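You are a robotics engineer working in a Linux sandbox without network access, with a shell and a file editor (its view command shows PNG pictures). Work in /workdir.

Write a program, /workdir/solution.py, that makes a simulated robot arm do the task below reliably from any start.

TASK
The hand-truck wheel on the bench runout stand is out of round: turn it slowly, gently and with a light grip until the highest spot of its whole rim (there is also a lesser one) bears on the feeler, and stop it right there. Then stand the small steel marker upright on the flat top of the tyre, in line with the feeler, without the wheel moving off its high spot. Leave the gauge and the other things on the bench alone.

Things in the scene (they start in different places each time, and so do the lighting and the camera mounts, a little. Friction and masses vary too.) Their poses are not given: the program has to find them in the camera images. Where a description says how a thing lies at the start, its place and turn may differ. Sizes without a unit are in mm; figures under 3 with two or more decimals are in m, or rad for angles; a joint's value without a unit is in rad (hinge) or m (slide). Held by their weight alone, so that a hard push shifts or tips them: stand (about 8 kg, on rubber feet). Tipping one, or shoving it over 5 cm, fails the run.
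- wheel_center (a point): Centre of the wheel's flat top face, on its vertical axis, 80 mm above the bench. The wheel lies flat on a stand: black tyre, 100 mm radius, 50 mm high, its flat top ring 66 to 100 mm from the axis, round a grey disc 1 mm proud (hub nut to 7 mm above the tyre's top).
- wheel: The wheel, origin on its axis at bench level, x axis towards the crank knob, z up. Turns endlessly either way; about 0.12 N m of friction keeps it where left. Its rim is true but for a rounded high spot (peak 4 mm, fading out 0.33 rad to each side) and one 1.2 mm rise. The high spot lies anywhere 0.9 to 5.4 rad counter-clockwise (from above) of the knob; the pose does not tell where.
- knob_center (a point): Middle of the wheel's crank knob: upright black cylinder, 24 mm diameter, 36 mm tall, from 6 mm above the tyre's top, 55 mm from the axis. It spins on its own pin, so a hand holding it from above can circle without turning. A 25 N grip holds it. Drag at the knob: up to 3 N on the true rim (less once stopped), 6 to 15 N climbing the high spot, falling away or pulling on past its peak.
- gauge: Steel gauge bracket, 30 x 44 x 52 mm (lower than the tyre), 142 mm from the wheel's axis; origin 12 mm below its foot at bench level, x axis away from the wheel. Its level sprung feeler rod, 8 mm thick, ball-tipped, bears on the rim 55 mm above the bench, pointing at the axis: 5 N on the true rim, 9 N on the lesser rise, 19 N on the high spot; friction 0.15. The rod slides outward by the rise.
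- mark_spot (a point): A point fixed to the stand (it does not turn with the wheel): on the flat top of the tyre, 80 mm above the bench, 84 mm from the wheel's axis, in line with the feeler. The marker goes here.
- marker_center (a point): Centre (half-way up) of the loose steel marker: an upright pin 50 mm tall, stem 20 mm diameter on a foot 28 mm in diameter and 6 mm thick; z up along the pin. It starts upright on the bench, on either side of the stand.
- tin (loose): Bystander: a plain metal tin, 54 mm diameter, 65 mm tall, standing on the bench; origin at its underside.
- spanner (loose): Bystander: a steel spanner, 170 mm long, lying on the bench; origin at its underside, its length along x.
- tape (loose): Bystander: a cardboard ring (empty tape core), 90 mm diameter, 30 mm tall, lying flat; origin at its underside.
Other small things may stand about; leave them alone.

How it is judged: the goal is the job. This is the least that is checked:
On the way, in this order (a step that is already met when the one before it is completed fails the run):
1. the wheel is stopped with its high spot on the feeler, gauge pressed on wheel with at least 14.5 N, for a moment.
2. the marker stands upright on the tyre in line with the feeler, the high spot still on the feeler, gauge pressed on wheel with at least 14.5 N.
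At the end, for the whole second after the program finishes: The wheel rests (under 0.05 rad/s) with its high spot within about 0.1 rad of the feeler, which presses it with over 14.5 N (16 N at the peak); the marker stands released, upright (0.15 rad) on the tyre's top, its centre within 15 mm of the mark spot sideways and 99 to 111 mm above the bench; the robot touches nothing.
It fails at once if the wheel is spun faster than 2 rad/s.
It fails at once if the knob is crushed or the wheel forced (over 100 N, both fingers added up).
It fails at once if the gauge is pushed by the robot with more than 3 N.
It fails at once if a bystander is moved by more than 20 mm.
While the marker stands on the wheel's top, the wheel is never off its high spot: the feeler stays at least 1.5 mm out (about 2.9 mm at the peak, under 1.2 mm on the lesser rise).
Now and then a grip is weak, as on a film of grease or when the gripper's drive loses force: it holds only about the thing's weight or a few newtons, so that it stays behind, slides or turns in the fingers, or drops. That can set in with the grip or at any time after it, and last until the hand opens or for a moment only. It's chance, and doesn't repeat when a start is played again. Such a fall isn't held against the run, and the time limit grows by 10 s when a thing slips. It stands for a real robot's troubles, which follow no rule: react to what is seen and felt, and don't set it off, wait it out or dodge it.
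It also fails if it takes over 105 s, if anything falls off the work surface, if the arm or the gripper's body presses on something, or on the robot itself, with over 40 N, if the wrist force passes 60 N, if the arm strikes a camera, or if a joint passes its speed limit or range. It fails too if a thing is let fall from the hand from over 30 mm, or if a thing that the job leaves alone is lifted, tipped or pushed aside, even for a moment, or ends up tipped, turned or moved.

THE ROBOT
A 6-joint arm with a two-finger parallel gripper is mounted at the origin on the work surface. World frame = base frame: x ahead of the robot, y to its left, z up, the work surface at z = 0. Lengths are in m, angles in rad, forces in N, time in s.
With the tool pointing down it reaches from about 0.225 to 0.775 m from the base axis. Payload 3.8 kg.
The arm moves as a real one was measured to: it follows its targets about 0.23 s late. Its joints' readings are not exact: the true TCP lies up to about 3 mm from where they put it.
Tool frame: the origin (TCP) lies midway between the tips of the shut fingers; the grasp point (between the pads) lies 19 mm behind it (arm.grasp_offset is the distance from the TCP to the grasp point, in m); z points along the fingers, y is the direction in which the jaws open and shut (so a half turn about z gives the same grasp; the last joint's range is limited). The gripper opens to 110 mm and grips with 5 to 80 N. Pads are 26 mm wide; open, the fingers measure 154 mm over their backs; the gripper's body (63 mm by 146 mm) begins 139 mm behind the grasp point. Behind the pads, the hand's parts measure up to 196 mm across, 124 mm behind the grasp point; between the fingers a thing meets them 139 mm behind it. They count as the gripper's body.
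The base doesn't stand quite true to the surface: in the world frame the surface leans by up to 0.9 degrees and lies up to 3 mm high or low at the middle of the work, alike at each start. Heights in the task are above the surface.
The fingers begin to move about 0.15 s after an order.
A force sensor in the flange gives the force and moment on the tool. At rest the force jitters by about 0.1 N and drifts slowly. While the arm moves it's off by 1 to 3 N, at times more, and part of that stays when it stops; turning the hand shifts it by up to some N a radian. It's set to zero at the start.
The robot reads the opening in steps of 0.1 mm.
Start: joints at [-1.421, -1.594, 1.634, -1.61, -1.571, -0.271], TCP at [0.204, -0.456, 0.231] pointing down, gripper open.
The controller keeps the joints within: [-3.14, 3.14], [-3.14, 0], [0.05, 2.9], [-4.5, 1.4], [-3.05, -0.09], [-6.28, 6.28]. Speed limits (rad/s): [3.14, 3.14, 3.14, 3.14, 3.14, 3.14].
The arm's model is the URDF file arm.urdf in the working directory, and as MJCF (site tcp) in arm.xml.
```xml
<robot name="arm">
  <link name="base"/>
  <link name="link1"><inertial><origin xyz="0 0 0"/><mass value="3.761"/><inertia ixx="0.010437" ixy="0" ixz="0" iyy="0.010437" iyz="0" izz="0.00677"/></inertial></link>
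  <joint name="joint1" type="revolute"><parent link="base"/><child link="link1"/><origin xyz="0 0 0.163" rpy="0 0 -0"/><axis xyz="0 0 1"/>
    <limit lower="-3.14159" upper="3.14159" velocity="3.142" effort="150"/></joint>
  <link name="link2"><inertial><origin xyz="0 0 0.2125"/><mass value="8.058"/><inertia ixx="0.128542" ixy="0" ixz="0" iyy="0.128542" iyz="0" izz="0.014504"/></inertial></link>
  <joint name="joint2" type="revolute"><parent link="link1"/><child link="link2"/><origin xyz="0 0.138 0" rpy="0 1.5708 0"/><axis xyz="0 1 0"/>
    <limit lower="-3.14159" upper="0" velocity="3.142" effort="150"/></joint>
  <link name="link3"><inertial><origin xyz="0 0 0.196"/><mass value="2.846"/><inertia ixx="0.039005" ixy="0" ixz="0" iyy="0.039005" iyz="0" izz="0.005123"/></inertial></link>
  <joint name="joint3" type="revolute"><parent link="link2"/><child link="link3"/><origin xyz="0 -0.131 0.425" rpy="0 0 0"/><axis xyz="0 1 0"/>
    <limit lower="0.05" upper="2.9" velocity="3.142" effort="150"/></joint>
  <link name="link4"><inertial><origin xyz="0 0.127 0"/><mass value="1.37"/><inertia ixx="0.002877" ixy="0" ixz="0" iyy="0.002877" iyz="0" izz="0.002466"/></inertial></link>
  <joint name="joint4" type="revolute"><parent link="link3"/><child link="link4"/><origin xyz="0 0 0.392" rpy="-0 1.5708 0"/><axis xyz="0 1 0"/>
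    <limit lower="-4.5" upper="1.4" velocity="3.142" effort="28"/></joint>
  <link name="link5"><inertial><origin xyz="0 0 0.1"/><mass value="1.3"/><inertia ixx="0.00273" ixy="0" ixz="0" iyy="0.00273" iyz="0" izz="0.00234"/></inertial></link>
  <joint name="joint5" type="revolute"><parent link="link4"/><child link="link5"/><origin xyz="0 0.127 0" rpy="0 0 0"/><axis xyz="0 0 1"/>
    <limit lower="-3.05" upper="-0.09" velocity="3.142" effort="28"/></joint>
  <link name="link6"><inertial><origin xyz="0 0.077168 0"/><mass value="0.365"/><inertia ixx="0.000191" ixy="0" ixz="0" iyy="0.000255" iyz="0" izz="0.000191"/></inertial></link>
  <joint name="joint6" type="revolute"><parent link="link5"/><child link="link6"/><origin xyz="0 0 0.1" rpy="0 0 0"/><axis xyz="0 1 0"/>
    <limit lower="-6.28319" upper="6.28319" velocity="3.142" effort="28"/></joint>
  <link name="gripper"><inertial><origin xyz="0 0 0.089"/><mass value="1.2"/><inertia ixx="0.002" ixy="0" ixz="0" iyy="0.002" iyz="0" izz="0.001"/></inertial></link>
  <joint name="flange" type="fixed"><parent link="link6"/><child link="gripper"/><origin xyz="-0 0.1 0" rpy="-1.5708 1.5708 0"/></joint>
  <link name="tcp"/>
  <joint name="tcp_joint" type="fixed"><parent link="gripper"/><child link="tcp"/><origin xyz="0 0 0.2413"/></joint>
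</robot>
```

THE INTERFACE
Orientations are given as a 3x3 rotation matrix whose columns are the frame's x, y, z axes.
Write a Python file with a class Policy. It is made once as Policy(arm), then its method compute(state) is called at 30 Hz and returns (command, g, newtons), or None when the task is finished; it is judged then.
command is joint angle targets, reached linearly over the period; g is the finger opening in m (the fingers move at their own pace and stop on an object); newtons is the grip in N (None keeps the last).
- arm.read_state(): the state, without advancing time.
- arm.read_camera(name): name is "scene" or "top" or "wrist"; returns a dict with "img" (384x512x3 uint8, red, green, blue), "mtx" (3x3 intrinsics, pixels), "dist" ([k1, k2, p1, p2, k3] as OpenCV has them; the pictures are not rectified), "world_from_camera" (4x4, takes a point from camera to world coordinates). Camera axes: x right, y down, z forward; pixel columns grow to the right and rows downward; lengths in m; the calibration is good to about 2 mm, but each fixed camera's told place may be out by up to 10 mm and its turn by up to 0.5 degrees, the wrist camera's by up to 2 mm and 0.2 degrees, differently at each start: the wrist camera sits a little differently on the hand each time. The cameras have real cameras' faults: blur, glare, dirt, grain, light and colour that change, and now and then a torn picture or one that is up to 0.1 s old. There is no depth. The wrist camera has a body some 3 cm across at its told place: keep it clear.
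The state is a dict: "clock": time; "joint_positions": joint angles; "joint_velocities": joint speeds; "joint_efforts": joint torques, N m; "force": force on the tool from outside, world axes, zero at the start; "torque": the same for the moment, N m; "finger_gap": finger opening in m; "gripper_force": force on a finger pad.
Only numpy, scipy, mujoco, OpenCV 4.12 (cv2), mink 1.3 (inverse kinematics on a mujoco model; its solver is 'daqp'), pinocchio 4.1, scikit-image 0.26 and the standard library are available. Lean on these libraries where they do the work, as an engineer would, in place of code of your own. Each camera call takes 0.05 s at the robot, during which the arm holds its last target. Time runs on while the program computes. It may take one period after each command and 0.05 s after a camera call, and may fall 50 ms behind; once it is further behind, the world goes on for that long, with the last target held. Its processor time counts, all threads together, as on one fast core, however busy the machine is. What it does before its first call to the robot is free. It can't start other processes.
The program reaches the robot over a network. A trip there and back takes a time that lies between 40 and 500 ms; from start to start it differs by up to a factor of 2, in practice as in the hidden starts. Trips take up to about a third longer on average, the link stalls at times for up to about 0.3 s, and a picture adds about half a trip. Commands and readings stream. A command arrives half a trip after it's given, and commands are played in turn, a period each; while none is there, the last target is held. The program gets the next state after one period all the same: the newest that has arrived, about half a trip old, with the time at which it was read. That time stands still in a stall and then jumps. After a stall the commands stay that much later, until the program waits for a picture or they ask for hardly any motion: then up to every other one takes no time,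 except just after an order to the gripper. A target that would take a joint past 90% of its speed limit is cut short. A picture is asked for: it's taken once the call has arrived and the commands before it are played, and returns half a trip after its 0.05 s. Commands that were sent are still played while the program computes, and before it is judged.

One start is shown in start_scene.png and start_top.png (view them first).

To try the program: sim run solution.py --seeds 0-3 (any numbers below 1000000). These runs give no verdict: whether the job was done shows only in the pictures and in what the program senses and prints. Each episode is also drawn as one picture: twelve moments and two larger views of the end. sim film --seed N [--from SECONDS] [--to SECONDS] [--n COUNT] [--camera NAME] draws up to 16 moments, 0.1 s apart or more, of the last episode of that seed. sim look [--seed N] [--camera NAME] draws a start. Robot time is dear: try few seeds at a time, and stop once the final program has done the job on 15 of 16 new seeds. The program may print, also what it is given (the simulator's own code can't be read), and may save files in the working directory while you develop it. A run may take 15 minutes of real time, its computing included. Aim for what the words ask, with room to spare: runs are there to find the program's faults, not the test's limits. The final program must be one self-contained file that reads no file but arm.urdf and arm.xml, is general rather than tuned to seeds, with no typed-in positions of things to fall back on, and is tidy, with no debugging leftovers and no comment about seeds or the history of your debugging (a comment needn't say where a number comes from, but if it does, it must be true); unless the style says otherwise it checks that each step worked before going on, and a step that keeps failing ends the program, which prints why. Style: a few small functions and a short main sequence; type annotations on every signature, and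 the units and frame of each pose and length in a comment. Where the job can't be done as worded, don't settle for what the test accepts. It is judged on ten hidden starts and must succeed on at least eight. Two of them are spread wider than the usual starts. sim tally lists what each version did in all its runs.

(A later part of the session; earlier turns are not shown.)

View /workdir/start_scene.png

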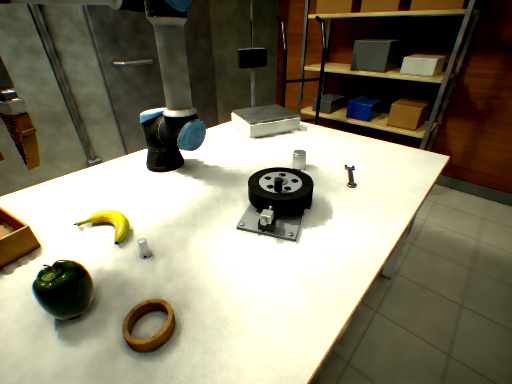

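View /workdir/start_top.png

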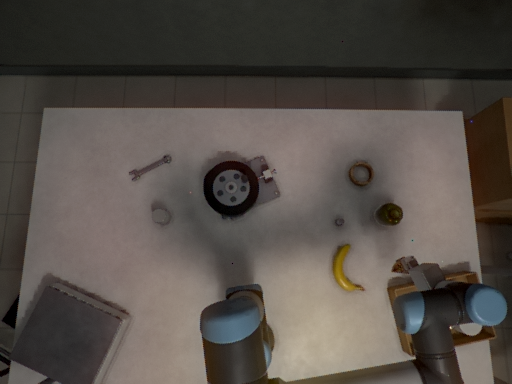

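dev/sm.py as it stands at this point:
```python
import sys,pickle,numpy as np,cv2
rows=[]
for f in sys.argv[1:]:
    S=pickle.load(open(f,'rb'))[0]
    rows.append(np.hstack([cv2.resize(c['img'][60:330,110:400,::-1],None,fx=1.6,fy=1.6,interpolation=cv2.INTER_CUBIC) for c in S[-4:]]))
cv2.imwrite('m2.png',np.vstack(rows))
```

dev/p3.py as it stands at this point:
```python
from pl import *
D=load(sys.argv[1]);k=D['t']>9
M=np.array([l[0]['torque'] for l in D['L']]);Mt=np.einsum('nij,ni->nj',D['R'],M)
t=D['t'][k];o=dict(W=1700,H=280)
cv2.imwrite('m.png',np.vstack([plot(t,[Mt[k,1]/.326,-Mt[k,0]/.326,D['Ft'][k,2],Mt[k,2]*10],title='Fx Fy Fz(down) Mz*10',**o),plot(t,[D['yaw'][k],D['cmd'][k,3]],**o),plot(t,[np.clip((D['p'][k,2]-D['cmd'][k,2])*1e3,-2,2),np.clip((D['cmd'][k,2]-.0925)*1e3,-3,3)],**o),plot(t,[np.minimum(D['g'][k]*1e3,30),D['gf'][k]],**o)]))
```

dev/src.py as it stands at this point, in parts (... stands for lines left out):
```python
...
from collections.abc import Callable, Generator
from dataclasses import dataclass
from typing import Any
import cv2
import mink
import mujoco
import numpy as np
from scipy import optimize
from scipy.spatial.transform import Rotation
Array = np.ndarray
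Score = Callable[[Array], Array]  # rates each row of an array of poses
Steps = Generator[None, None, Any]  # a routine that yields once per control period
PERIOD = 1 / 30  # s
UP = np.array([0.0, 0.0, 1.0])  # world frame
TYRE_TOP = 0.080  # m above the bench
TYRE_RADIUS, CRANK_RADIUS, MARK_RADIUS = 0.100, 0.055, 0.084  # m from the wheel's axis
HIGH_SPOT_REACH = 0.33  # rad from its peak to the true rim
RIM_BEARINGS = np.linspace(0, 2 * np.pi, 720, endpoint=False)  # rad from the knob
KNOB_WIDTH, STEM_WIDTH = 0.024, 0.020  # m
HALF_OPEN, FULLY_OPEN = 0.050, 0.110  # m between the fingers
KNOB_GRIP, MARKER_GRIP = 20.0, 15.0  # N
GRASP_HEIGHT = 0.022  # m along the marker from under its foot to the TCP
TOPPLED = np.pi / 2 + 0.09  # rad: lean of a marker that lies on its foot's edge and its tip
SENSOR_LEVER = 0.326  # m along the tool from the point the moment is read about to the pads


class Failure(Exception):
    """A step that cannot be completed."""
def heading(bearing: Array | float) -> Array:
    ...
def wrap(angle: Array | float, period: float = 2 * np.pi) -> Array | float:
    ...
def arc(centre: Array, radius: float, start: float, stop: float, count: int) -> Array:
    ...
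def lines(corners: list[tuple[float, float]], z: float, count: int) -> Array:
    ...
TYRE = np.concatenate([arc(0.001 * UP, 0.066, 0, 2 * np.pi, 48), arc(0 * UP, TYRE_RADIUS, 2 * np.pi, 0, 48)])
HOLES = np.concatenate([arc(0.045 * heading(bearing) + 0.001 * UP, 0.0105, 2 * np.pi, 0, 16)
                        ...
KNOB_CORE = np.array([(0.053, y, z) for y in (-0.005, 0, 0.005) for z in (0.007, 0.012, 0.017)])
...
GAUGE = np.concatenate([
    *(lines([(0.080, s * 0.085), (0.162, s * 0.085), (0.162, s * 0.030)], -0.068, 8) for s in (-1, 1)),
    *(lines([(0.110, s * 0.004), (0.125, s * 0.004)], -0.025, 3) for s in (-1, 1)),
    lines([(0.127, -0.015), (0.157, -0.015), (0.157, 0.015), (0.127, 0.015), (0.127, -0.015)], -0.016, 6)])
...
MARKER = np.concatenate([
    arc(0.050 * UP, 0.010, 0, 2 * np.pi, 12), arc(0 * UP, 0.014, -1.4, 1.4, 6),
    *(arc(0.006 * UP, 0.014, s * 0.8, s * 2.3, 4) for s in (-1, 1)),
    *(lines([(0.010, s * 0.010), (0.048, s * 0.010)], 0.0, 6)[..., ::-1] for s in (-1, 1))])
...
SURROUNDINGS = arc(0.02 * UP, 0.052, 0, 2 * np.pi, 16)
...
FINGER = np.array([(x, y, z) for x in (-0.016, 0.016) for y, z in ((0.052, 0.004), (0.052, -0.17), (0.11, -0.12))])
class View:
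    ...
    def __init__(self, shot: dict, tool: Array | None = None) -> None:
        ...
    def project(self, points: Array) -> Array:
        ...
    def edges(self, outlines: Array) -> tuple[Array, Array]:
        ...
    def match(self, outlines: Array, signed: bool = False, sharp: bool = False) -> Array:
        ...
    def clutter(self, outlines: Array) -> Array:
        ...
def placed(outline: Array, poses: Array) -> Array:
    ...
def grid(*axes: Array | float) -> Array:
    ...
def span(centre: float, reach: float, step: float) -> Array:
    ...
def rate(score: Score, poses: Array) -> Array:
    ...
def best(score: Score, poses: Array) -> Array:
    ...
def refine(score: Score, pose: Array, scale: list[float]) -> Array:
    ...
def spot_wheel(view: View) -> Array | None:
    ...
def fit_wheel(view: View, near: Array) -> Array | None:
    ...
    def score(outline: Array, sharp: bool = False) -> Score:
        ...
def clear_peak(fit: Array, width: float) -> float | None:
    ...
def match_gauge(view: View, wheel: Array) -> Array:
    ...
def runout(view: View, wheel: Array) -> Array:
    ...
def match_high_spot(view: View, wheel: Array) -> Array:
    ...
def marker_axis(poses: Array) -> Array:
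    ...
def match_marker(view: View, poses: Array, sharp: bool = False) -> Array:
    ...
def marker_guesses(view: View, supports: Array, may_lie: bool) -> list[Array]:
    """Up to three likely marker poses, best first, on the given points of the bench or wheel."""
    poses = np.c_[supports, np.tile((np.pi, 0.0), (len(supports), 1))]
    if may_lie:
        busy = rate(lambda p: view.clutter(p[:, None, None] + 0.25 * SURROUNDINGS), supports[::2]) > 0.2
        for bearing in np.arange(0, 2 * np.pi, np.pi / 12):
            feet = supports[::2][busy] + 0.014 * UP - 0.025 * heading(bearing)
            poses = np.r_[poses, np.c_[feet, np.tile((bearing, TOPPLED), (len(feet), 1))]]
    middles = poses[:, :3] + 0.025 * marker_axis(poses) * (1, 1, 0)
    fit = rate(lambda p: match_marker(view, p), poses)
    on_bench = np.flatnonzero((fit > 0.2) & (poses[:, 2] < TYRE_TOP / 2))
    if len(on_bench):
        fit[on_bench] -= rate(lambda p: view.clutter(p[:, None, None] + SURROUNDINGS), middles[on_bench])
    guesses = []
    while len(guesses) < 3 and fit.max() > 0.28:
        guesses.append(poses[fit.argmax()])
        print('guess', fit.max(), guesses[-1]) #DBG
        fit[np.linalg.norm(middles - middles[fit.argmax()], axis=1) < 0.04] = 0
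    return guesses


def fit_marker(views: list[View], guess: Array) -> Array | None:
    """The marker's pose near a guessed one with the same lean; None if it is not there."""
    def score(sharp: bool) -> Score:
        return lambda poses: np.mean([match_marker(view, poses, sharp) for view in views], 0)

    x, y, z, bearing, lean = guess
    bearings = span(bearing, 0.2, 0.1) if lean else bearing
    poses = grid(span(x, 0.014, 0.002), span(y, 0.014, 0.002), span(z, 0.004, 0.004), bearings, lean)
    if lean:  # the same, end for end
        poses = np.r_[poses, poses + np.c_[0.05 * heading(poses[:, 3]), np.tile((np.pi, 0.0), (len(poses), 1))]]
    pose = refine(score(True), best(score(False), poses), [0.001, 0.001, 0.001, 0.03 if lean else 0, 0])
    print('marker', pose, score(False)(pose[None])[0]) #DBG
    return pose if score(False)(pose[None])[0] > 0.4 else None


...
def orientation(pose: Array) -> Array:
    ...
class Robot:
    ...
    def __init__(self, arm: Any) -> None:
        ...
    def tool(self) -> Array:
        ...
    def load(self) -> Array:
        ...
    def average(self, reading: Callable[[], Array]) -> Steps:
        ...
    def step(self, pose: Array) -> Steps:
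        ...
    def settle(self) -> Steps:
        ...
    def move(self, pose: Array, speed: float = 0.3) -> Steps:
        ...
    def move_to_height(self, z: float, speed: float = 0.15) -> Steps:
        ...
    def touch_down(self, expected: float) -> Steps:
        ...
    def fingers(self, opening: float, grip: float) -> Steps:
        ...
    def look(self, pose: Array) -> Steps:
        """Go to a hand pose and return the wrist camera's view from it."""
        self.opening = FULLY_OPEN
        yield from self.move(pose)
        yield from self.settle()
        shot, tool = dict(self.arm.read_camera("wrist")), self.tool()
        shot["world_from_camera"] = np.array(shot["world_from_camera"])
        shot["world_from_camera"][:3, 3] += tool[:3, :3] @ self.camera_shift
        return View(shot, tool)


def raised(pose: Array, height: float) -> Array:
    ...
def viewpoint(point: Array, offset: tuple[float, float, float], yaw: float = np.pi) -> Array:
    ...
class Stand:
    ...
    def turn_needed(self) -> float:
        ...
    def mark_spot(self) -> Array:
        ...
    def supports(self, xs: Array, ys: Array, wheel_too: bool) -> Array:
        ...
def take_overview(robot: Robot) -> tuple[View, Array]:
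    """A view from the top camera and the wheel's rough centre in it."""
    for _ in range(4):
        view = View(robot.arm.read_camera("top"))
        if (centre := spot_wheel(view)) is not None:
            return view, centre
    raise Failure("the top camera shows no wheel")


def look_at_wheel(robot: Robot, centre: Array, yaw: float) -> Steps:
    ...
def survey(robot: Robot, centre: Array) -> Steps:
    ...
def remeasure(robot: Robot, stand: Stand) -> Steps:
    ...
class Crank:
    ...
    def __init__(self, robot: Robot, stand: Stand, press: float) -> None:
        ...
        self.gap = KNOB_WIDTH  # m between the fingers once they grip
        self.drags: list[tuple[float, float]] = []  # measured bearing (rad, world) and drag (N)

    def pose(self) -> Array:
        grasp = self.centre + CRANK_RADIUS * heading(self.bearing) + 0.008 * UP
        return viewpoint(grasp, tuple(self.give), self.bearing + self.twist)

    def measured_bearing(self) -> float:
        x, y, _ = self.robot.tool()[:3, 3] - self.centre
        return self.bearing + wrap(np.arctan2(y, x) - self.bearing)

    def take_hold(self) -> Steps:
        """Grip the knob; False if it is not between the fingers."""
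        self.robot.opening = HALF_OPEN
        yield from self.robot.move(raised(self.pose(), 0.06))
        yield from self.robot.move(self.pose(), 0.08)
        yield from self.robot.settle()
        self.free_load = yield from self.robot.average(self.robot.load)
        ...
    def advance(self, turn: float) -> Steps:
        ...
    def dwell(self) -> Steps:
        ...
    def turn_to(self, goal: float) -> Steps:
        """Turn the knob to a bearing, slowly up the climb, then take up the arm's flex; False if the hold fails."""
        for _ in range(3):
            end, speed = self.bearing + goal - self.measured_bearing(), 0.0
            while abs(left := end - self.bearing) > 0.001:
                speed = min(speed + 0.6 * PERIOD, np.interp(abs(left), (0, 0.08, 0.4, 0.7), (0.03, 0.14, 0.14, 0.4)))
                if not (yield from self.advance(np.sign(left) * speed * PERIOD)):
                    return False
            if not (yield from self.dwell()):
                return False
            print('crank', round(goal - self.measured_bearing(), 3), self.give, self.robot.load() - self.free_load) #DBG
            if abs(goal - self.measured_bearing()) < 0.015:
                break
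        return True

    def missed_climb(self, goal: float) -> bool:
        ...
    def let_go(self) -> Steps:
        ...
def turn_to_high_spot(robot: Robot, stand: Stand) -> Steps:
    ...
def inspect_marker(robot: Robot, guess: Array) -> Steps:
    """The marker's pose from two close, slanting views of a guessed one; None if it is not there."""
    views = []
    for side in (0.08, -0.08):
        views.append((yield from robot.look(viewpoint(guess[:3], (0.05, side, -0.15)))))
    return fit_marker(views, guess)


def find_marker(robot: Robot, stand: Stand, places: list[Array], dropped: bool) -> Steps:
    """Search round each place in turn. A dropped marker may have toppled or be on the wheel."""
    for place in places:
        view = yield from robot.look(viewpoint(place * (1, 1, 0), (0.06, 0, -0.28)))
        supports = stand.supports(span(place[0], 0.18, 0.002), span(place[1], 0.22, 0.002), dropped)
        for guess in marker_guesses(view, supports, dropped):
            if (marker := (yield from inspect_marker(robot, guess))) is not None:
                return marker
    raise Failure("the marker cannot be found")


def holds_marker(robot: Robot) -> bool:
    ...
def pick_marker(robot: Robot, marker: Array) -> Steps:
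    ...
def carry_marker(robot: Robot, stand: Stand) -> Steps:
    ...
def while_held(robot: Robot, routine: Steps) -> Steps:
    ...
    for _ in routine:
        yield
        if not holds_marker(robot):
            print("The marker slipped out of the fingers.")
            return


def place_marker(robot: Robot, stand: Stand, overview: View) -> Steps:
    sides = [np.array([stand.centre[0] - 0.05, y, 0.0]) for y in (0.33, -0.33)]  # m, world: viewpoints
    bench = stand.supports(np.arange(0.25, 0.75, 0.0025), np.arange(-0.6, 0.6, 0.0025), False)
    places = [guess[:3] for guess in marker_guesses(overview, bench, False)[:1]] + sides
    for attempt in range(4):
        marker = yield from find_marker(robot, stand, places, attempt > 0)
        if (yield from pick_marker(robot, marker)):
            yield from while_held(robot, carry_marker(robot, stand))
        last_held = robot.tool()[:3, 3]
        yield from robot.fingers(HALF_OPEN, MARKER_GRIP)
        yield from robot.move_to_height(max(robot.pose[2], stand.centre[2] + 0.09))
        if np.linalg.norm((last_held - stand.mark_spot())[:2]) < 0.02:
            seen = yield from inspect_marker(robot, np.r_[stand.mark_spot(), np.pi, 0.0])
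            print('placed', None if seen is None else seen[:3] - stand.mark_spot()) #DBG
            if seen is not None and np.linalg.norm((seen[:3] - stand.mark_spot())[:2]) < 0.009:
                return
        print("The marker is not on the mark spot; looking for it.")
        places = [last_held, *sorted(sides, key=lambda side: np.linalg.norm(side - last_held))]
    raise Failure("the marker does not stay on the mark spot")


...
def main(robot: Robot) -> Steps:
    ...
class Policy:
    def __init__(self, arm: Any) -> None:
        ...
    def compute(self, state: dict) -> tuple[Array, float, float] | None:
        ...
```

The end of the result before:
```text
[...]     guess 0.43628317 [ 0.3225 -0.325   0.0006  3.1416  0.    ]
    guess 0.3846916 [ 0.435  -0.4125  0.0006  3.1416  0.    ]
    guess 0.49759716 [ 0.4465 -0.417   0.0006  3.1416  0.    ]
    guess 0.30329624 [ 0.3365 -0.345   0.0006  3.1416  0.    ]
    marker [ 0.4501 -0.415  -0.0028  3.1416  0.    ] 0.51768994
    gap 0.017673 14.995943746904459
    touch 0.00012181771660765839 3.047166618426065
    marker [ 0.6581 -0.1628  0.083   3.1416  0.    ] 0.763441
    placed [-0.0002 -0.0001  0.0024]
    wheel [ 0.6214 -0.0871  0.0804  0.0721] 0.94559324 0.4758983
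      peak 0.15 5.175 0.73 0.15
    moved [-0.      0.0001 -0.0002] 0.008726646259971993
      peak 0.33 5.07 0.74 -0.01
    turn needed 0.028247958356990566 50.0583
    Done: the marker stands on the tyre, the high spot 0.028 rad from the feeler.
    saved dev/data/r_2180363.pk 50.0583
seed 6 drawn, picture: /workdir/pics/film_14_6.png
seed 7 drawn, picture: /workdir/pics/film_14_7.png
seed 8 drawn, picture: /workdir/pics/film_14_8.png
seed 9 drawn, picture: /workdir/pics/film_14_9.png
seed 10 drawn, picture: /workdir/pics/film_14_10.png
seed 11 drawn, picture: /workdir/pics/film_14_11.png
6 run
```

```bash
cd /workdir; cat > dev/sm.py <<'E'
import sys,pickle,numpy as np,cv2
I=[]
for a in sys.argv[1:]:
    f,ix=a.split(':');S=pickle.load(open(f'dev/data/r_{f}.pk','rb'))[0]
    I+=[S[int(i)]['img'][...,::-1] for i in ix.split(',')]
I+=[I[0]*0]*(-len(I)%4)
cv2.imwrite('m2.png',np.vstack([np.hstack(I[i:i+4]) for i in range(0,len(I),4)]))
E
python dev/sm.py 2179946:0,5,6,7 2179801:3,6,7,8 2180473:4,-6,-5,-4 2179585:4,5,6,7; python dev/p3.py dev/data/r_2179946.pk
```

View /workdir/m2.png

View /workdir/m.png

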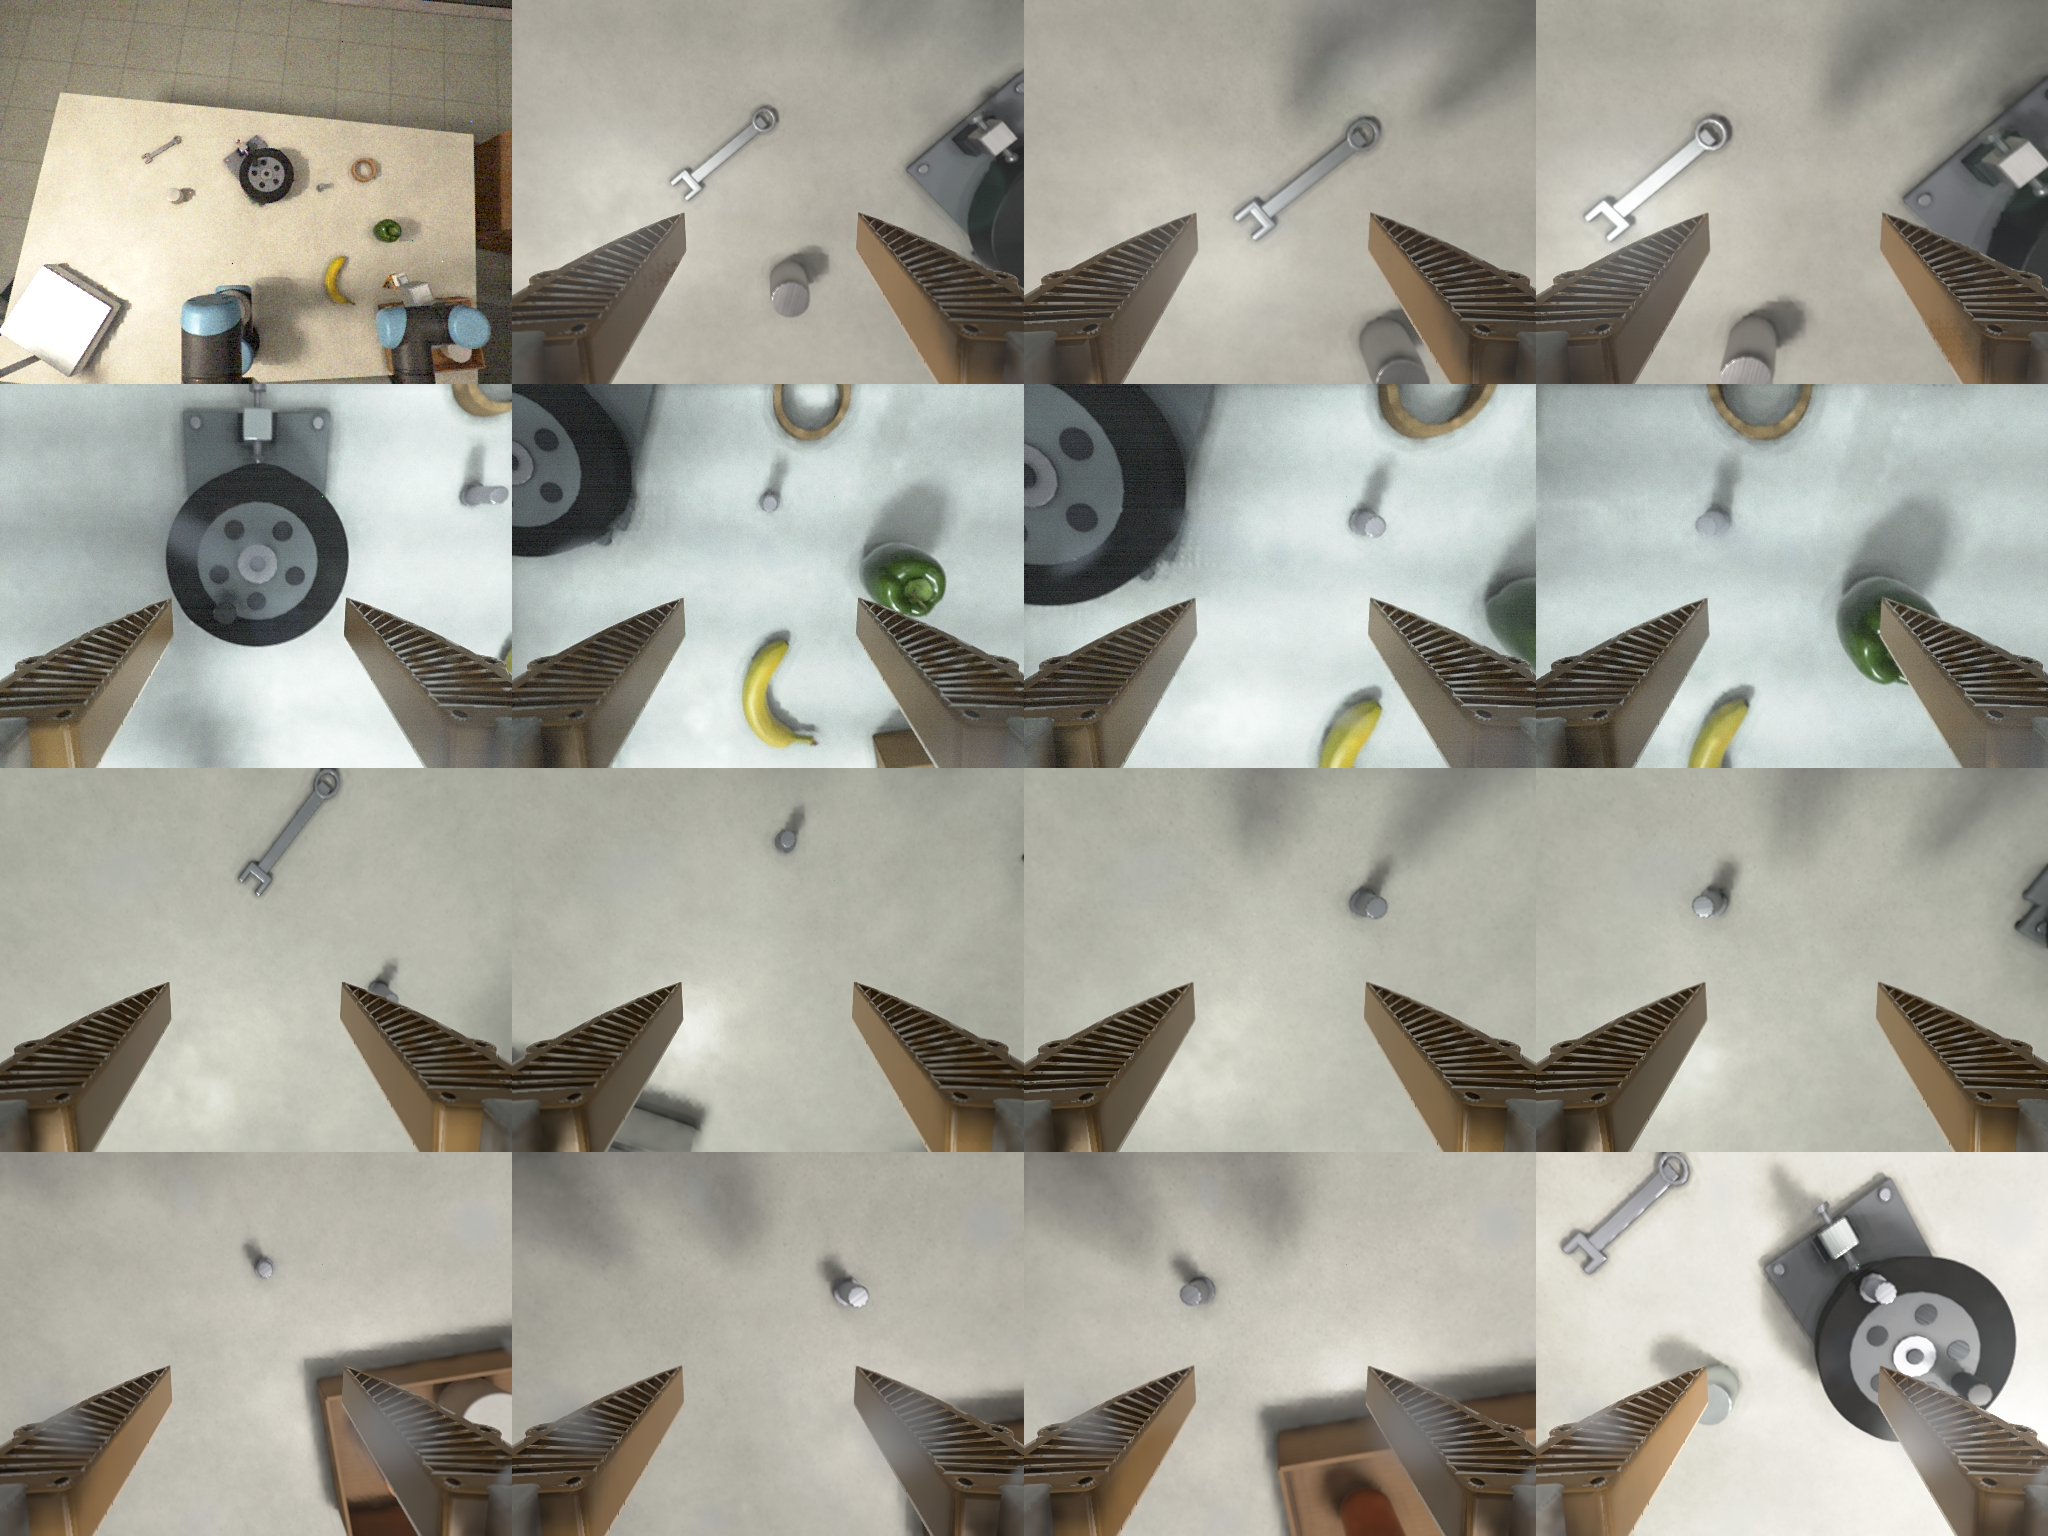

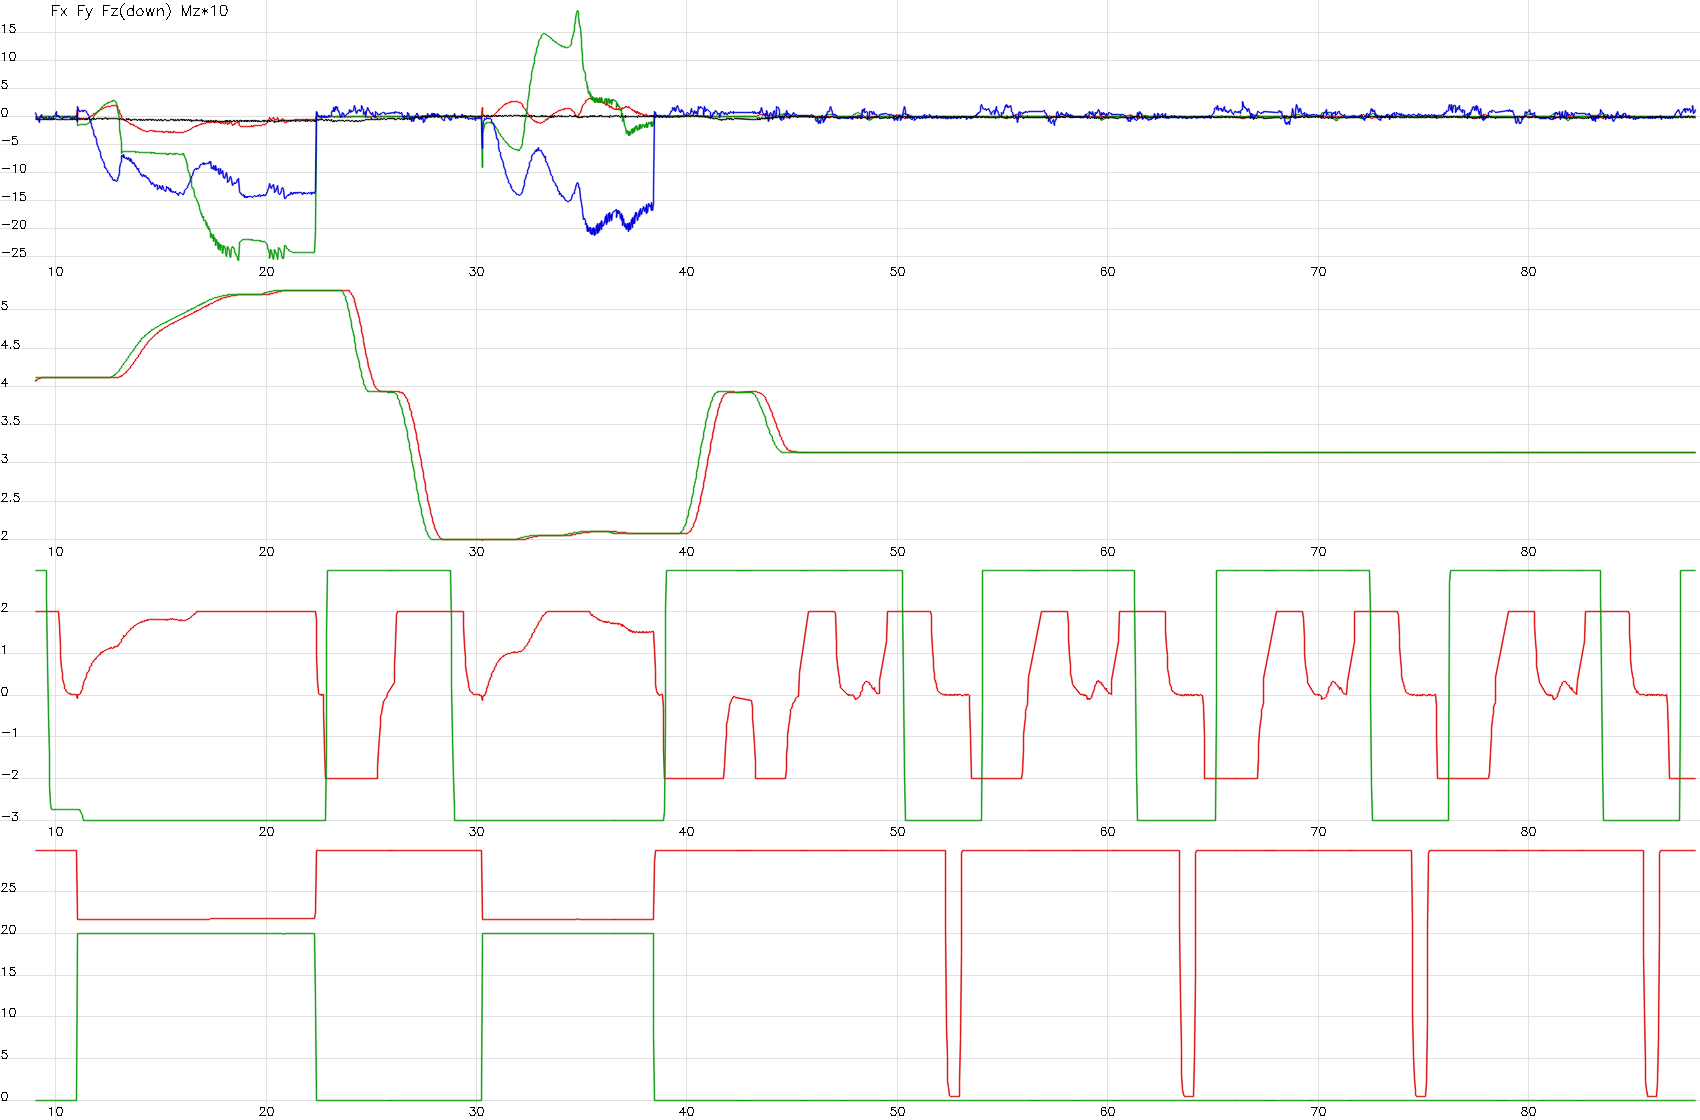

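```bash
cd /workdir; python - <<'E'
s=open('dev/src.py').read()
def R(a,b):
    global s
    assert s.count(a)==1,a
    s=s.replace(a,b)
R('''    def measured_bearing(self) -> float:
        x, y, _ = self.robot.tool()[:3, 3] - self.centre
        return self.bearing + wrap(np.arctan2(y, x) - self.bearing)
''','''    def measured_bearing(self) -> float:
        """The knob's bearing (rad, world): the hand's, less the flex that the joints' readings do not show."""
        x, y, _ = self.robot.tool()[:3, 3] - self.centre
        drag = (self.robot.load() - self.free_load)[1] * np.cos(self.twist)  # N, clockwise on the hand
        return self.bearing + wrap(np.arctan2(y, x) - self.bearing) - KNOB_FLEX * drag
''')
R('''GRASP_HEIGHT =''','''KNOB_FLEX = 0.0012  # rad by which the knob trails the hand per N of drag
GRASP_HEIGHT =''')
R('''        for _ in range(3):
            end, speed''','''        for _ in range(4):
            end, speed''')
R('''        """Go to a hand pose and return the wrist camera's view from it."""
        self.opening = FULLY_OPEN
        yield from self.move(pose)
''','''        """Go to a hand pose, or as near as is within easy reach, and return the wrist camera's view."""
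        self.opening = FULLY_OPEN
        distance = np.hypot(*pose[:2])
        yield from self.move(np.r_[pose[:2] * np.clip(distance, 0.3, 0.71) / distance, pose[2:]])
''')
R('''    views = []
    for side in (0.08, -0.08):
        views.append((yield from robot.look(viewpoint(guess[:3], (0.05, side, -0.15)))))
    return fit_marker(views, guess)
''','''    yaw = np.pi + np.arctan2(guess[1], guess[0])
    poses = [viewpoint(guess[:3], (0.0, side, -0.16), yaw) for side in (0.19, -0.19)]
    views = []
    for pose in sorted(poses, key=lambda pose: np.linalg.norm(pose - robot.pose)):
        views.append((yield from robot.look(pose)))
    return fit_marker(views, guess)
''')
R('''places: list[Array], dropped: bool) -> Steps:
    """Search round each place in turn. A dropped marker may have toppled or be on the wheel."""''','''places: list[Array], dropped: bool, decoys: list[Array]) -> Steps:
    """Search round each place in turn, passing over the decoys (m, world) and adding new ones to them.

    A dropped marker may have toppled or be on the wheel.
    """''')
R("(0.06, 0, -0.28)","(0.06, 0, -0.33)")
R('''            if (marker := (yield from inspect_marker(robot, guess))) is not None:
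                return marker
''','''            if all(np.linalg.norm(guess[:3] - decoy) > 0.02 for decoy in decoys):
                if (marker := (yield from inspect_marker(robot, guess))) is not None:
                    return marker
                decoys.append(guess[:3])
''')
R("span(place[1], 0.22, 0.002)","span(place[1], 0.24, 0.002)")
R("fit.max() > 0.28","fit.max() > 0.3")
R("span(z, 0.004, 0.004)","span(z, 0.006, 0.003)")
R('''    sides = [np.array([stand.centre[0] - 0.05, y, 0.0]) for y in (0.33, -0.33)]  # m, world: viewpoints
    bench = stand.supports(np.arange(0.25, 0.75, 0.0025), np.arange(-0.6, 0.6, 0.0025), False)
    places = [guess[:3] for guess in marker_guesses(overview, bench, False)[:1]] + sides
    for attempt in range(4):
        marker = yield from find_marker(robot, stand, places, attempt > 0)
        if (yield from pick_marker(robot, marker)):
            yield from while_held(robot, carry_marker(robot, stand))
''','''    bench = stand.supports(np.arange(0.25, 0.7, 0.0025), np.arange(-0.6, 0.6, 0.0025), False)
    hints = [guess[:3] for guess in marker_guesses(overview, bench, False)[:1]]
    decoys, dropped = [], False
    for _ in range(4):
        marker = yield from find_marker(robot, stand, hints + sweep(hints), dropped, decoys)
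        if (yield from pick_marker(robot, marker)):
            yield from while_held(robot, carry_marker(robot, stand))
            dropped = True
        elif robot.state["finger_gap"] < 0.002:
            decoys.append(marker[:3])
''')
R('''        places = [last_held, *sorted(sides, key=lambda side: np.linalg.norm(side - last_held))]
''','''        hints = [last_held]
''')
R('''def place_marker(''','''def sweep(hints: list[Array]) -> list[Array]:
    """Places (m, world) whose views together cover the arm's working area, the hinted side first."""
    side = -1 if hints and hints[0][1] < 0 else 1
    return [np.array([x, y * side, 0.0]) for x in (0.47, 0.62, 0.32) for y in (0.33, -0.33)]


def place_marker(''')
open('dev/src.py','w').write(s)
E
cat > dev/fp.py <<'E'

_fm=find_marker
def find_marker(robot,stand,places,dropped,decoys):
    view = yield from robot.look(viewpoint(np.array([.65,.4,0]), (0.06, 0, -0.33)))
    for g in marker_guesses(view, stand.supports(span(.7,.1,.002),span(.4,.2,.002),False),False)[:2]:
        print('DECOY TEST'); yield from inspect_marker(robot,g)
    print('real')
    return (yield from _fm(robot,stand,places,dropped,decoys))
E
cat dev/src.py dev/fp.py dev/log.py > dev/run.py; sim run dev/run.py --seeds 0,6,9 | grep -v -e 'wheel \[' -e '  peak '
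```

```text
seed 0: ran (59.7 s, 0.75 s of it while the program computed)
  peaks (forces smoothed over 0.04 s; joint_speed as a share of its limit): {'wrist_N': 24.29, 'joint_speed': 0.71}
  printed:
    top 0.9203799
    [0.5995 0.005  0.0819] [-0.0017 -0.001  -0.    ] turn 0.9799351143023065
    crank 0.092 [0.0013 0.     0.0027] [  0.5488 -18.8066 -13.3009]
    crank 0.001 [0.0013 0.     0.0028] [ -0.0775 -18.8639 -13.7839]
    climb 15.039367150640546 5.0076850047073505 20.017715295207278
    moved [-0.0001 -0.0001 -0.0002] 0.0
    turn needed 0.022633277976729538 24.9667
    guess 0.43580538 [0.4725 0.465  0.0017 3.1416 0.    ]
    guess 0.49649465 [0.694  0.554  0.0017 3.1416 0.    ]
    DECOY TEST
    marker [ 0.6896  0.5391 -0.0036  3.1416  0.    ] 0.028169569
    real
    guess 0.5959531 [0.4685 0.473  0.0017 3.1416 0.    ]
    marker [0.4661 0.4692 0.0071 3.1416 0.    ] 0.5960597
    gap 0.017673 14.988086106895935
    touch 0.0006343928056517789 3.1834720309362927
    marker [ 0.6618 -0.0508  0.0829  3.1416  0.    ] 0.6798878
    placed [0.0014 0.0021 0.0012]
    moved [-0.      0.0002 -0.0003] 0.0
    turn needed 0.022784892808161317 58.0333
    Done: the marker stands on the tyre, the high spot 0.023 rad from the feeler.
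    saved dev/data/r_2182768.pk 58.0333
seed 6: ran (68.43 s, 0.58 s of it while the program computed)
  peaks (forces smoothed over 0.04 s; joint_speed as a share of its limit): {'wrist_N': 24.14, 'joint_speed': 0.74}
  printed:
    top 0.9447093
    [ 0.5752 -0.0593  0.0822] [-0.0008 -0.0005  0.    ] turn 2.095777153190796
    crank 0.079 [-0.0013  0.      0.0028] [ -1.5201 -17.9425 -13.9253]
    crank -0.001 [-0.0016  0.      0.0028] [ -0.725  -17.8953 -13.9499]
    climb 15.031928318173248 5.21275046553019 20.0690601165255
    moved [-0.     -0.     -0.0003] 0.0
    turn needed 0.026272169970405823 28.4167
    guess 0.60519207 [ 0.5375 -0.3275  0.0019  3.1416  0.    ]
    guess 0.42680165 [ 0.335  -0.3375  0.0019  3.1416  0.    ]
    guess 0.31931818 [0.6425 0.44   0.0019 3.1416 0.    ]
    guess 0.45059106 [0.762  0.356  0.0019 3.1416 0.    ]
    guess 0.4077028 [0.654  0.444  0.0019 3.1416 0.    ]
    DECOY TEST
    marker [0.7615 0.348  0.0087 3.1416 0.    ] 0.26074505
    DECOY TEST
    marker [0.669  0.4356 0.0084 3.1416 0.    ] 0.29571068
    real
    guess 0.57699156 [ 0.5435 -0.3255  0.0019  3.1416  0.    ]
    guess 0.32070994 [ 0.6375 -0.4035  0.0019  3.1416  0.    ]
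    guess 0.30433816 [ 0.6735 -0.3415  0.0019  3.1416  0.    ]
    marker [ 0.539  -0.3265 -0.0022  3.1416  0.    ] 0.6518046
    gap 0.017673 15.00012591626728
    touch -0.0011594409682157136 3.093770763273823
    marker [ 0.6519 -0.0901  0.0849  3.1416  0.    ] 0.59819555
    placed [-0.0008  0.0014  0.003 ]
    moved [ 0.0001  0.0001 -0.0001] 0.0
    turn needed 0.03443303585873991 66.7583
    Done: the marker stands on the tyre, the high spot 0.034 rad from the feeler.
    saved dev/data/r_2182993.pk 66.7583
seed 9: stopped at 105.01 s: out of time (105.01 s, 1.24 s of it while the program computed)
  peaks (forces smoothed over 0.04 s; joint_speed as a share of its limit): {'wrist_N': 28.9, 'joint_speed': 0.7}
  printed:
    top 0.93459415
    [ 0.6026 -0.0353  0.0818] [ 0.0002  0.0002 -0.    ] turn 1.0793167356174003
    crank 0.101 [-0.0009  0.      0.0036] [ -0.9797 -25.3258 -13.3923]
    crank -0.004 [-0.0012  0.      0.0036] [ -0.6307 -24.1904 -13.8786]
    climb 19.57327000180045 6.362364059456486 25.769031825360535
    moved [-0.0001  0.     -0.0003] 0.0
    turn needed 0.021495685948696774 26.3333
    guess 0.38909048 [0.6375 0.44   0.0016 3.1416 0.    ]
    guess 0.3194836 [ 0.5875 -0.235   0.0016  3.1416  0.    ]
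    guess 0.50608176 [0.634  0.444  0.0016 3.1416 0.    ]
    guess 0.4654082 [0.704  0.352  0.0016 3.1416 0.    ]
    DECOY TEST
    marker [0.6345 0.4383 0.0096 3.1416 0.    ] 0.30625847
    DECOY TEST
    marker [ 0.6941  0.3667 -0.006   3.1416  0.    ] 0.37956107
    real
    guess 0.49160293 [0.6355 0.448  0.0016 3.1416 0.    ]
    guess 0.47068143 [0.7215 0.332  0.0016 3.1416 0.    ]
    guess 0.40486562 [0.6875 0.372  0.0016 3.1416 0.    ]
    marker [ 0.6312  0.4431 -0.004   3.1416  0.    ] 0.27286682
    marker [ 0.7098  0.3437 -0.0009  3.1416  0.    ] 0.37604684
    marker [0.692  0.3688 0.0027 3.1416 0.    ] 0.40502888
    gap 0.000411 0.0
    The marker is not on the mark spot; looking for it.
    guess 0.5019533 [0.634  0.444  0.0016 3.1416 0.    ]
    guess 0.4777119 [0.704  0.352  0.0016 3.1416 0.    ]
    DECOY TEST
    marker [0.6345 0.4384 0.0096 3.1416 0.    ] 0.29327628
    DECOY TEST
    marker [ 0.6926  0.366  -0.0084  3.1416  0.    ] 0.3960961
    real
    guess 0.5538146 [0.718  0.3328 0.0016 3.1416 0.    ]
    guess 0.53881323 [0.636  0.4408 0.0016 3.1416 0.    ]
    guess 0.3068463 [0.67   0.4008 0.0016 3.1416 0.    ]
    marker [0.6622 0.4031 0.002  3.1416 0.    ] 0.46313146
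    gap 0.000411 0.0
    The marker is not on the mark spot; looking for it.
    guess 0.50928646 [0.634  0.444  0.0016 3.1416 0.    ]
    guess 0.47507048 [0.704  0.352  0.0016 3.1416 0.    ]
    DECOY TEST
    marker [0.6345 0.4384 0.0094 3.1416 0.    ] 0.3058807
    DECOY TEST
    marker [ 0.6927  0.3659 -0.0084  3.1416  0.    ] 0.39380306
    real
    guess 0.5346797 [0.6342 0.4431 0.0016 3.1416 0.    ]
    guess 0.5014854 [0.7162 0.3351 0.0016 3.1416 0.    ]
    guess 0.33121428 [0.6922 0.3671 0.0016 3.1416 0.    ]
    guess 0.44987962 [ 0.588  -0.246   0.0016  3.1416  0.    ]
seed 0 drawn, picture: /workdir/pics/film_17_0.png
seed 6 drawn, picture: /workdir/pics/film_17_6.png
seed 9 drawn, picture: /workdir/pics/film_17_9.png
3 run
```

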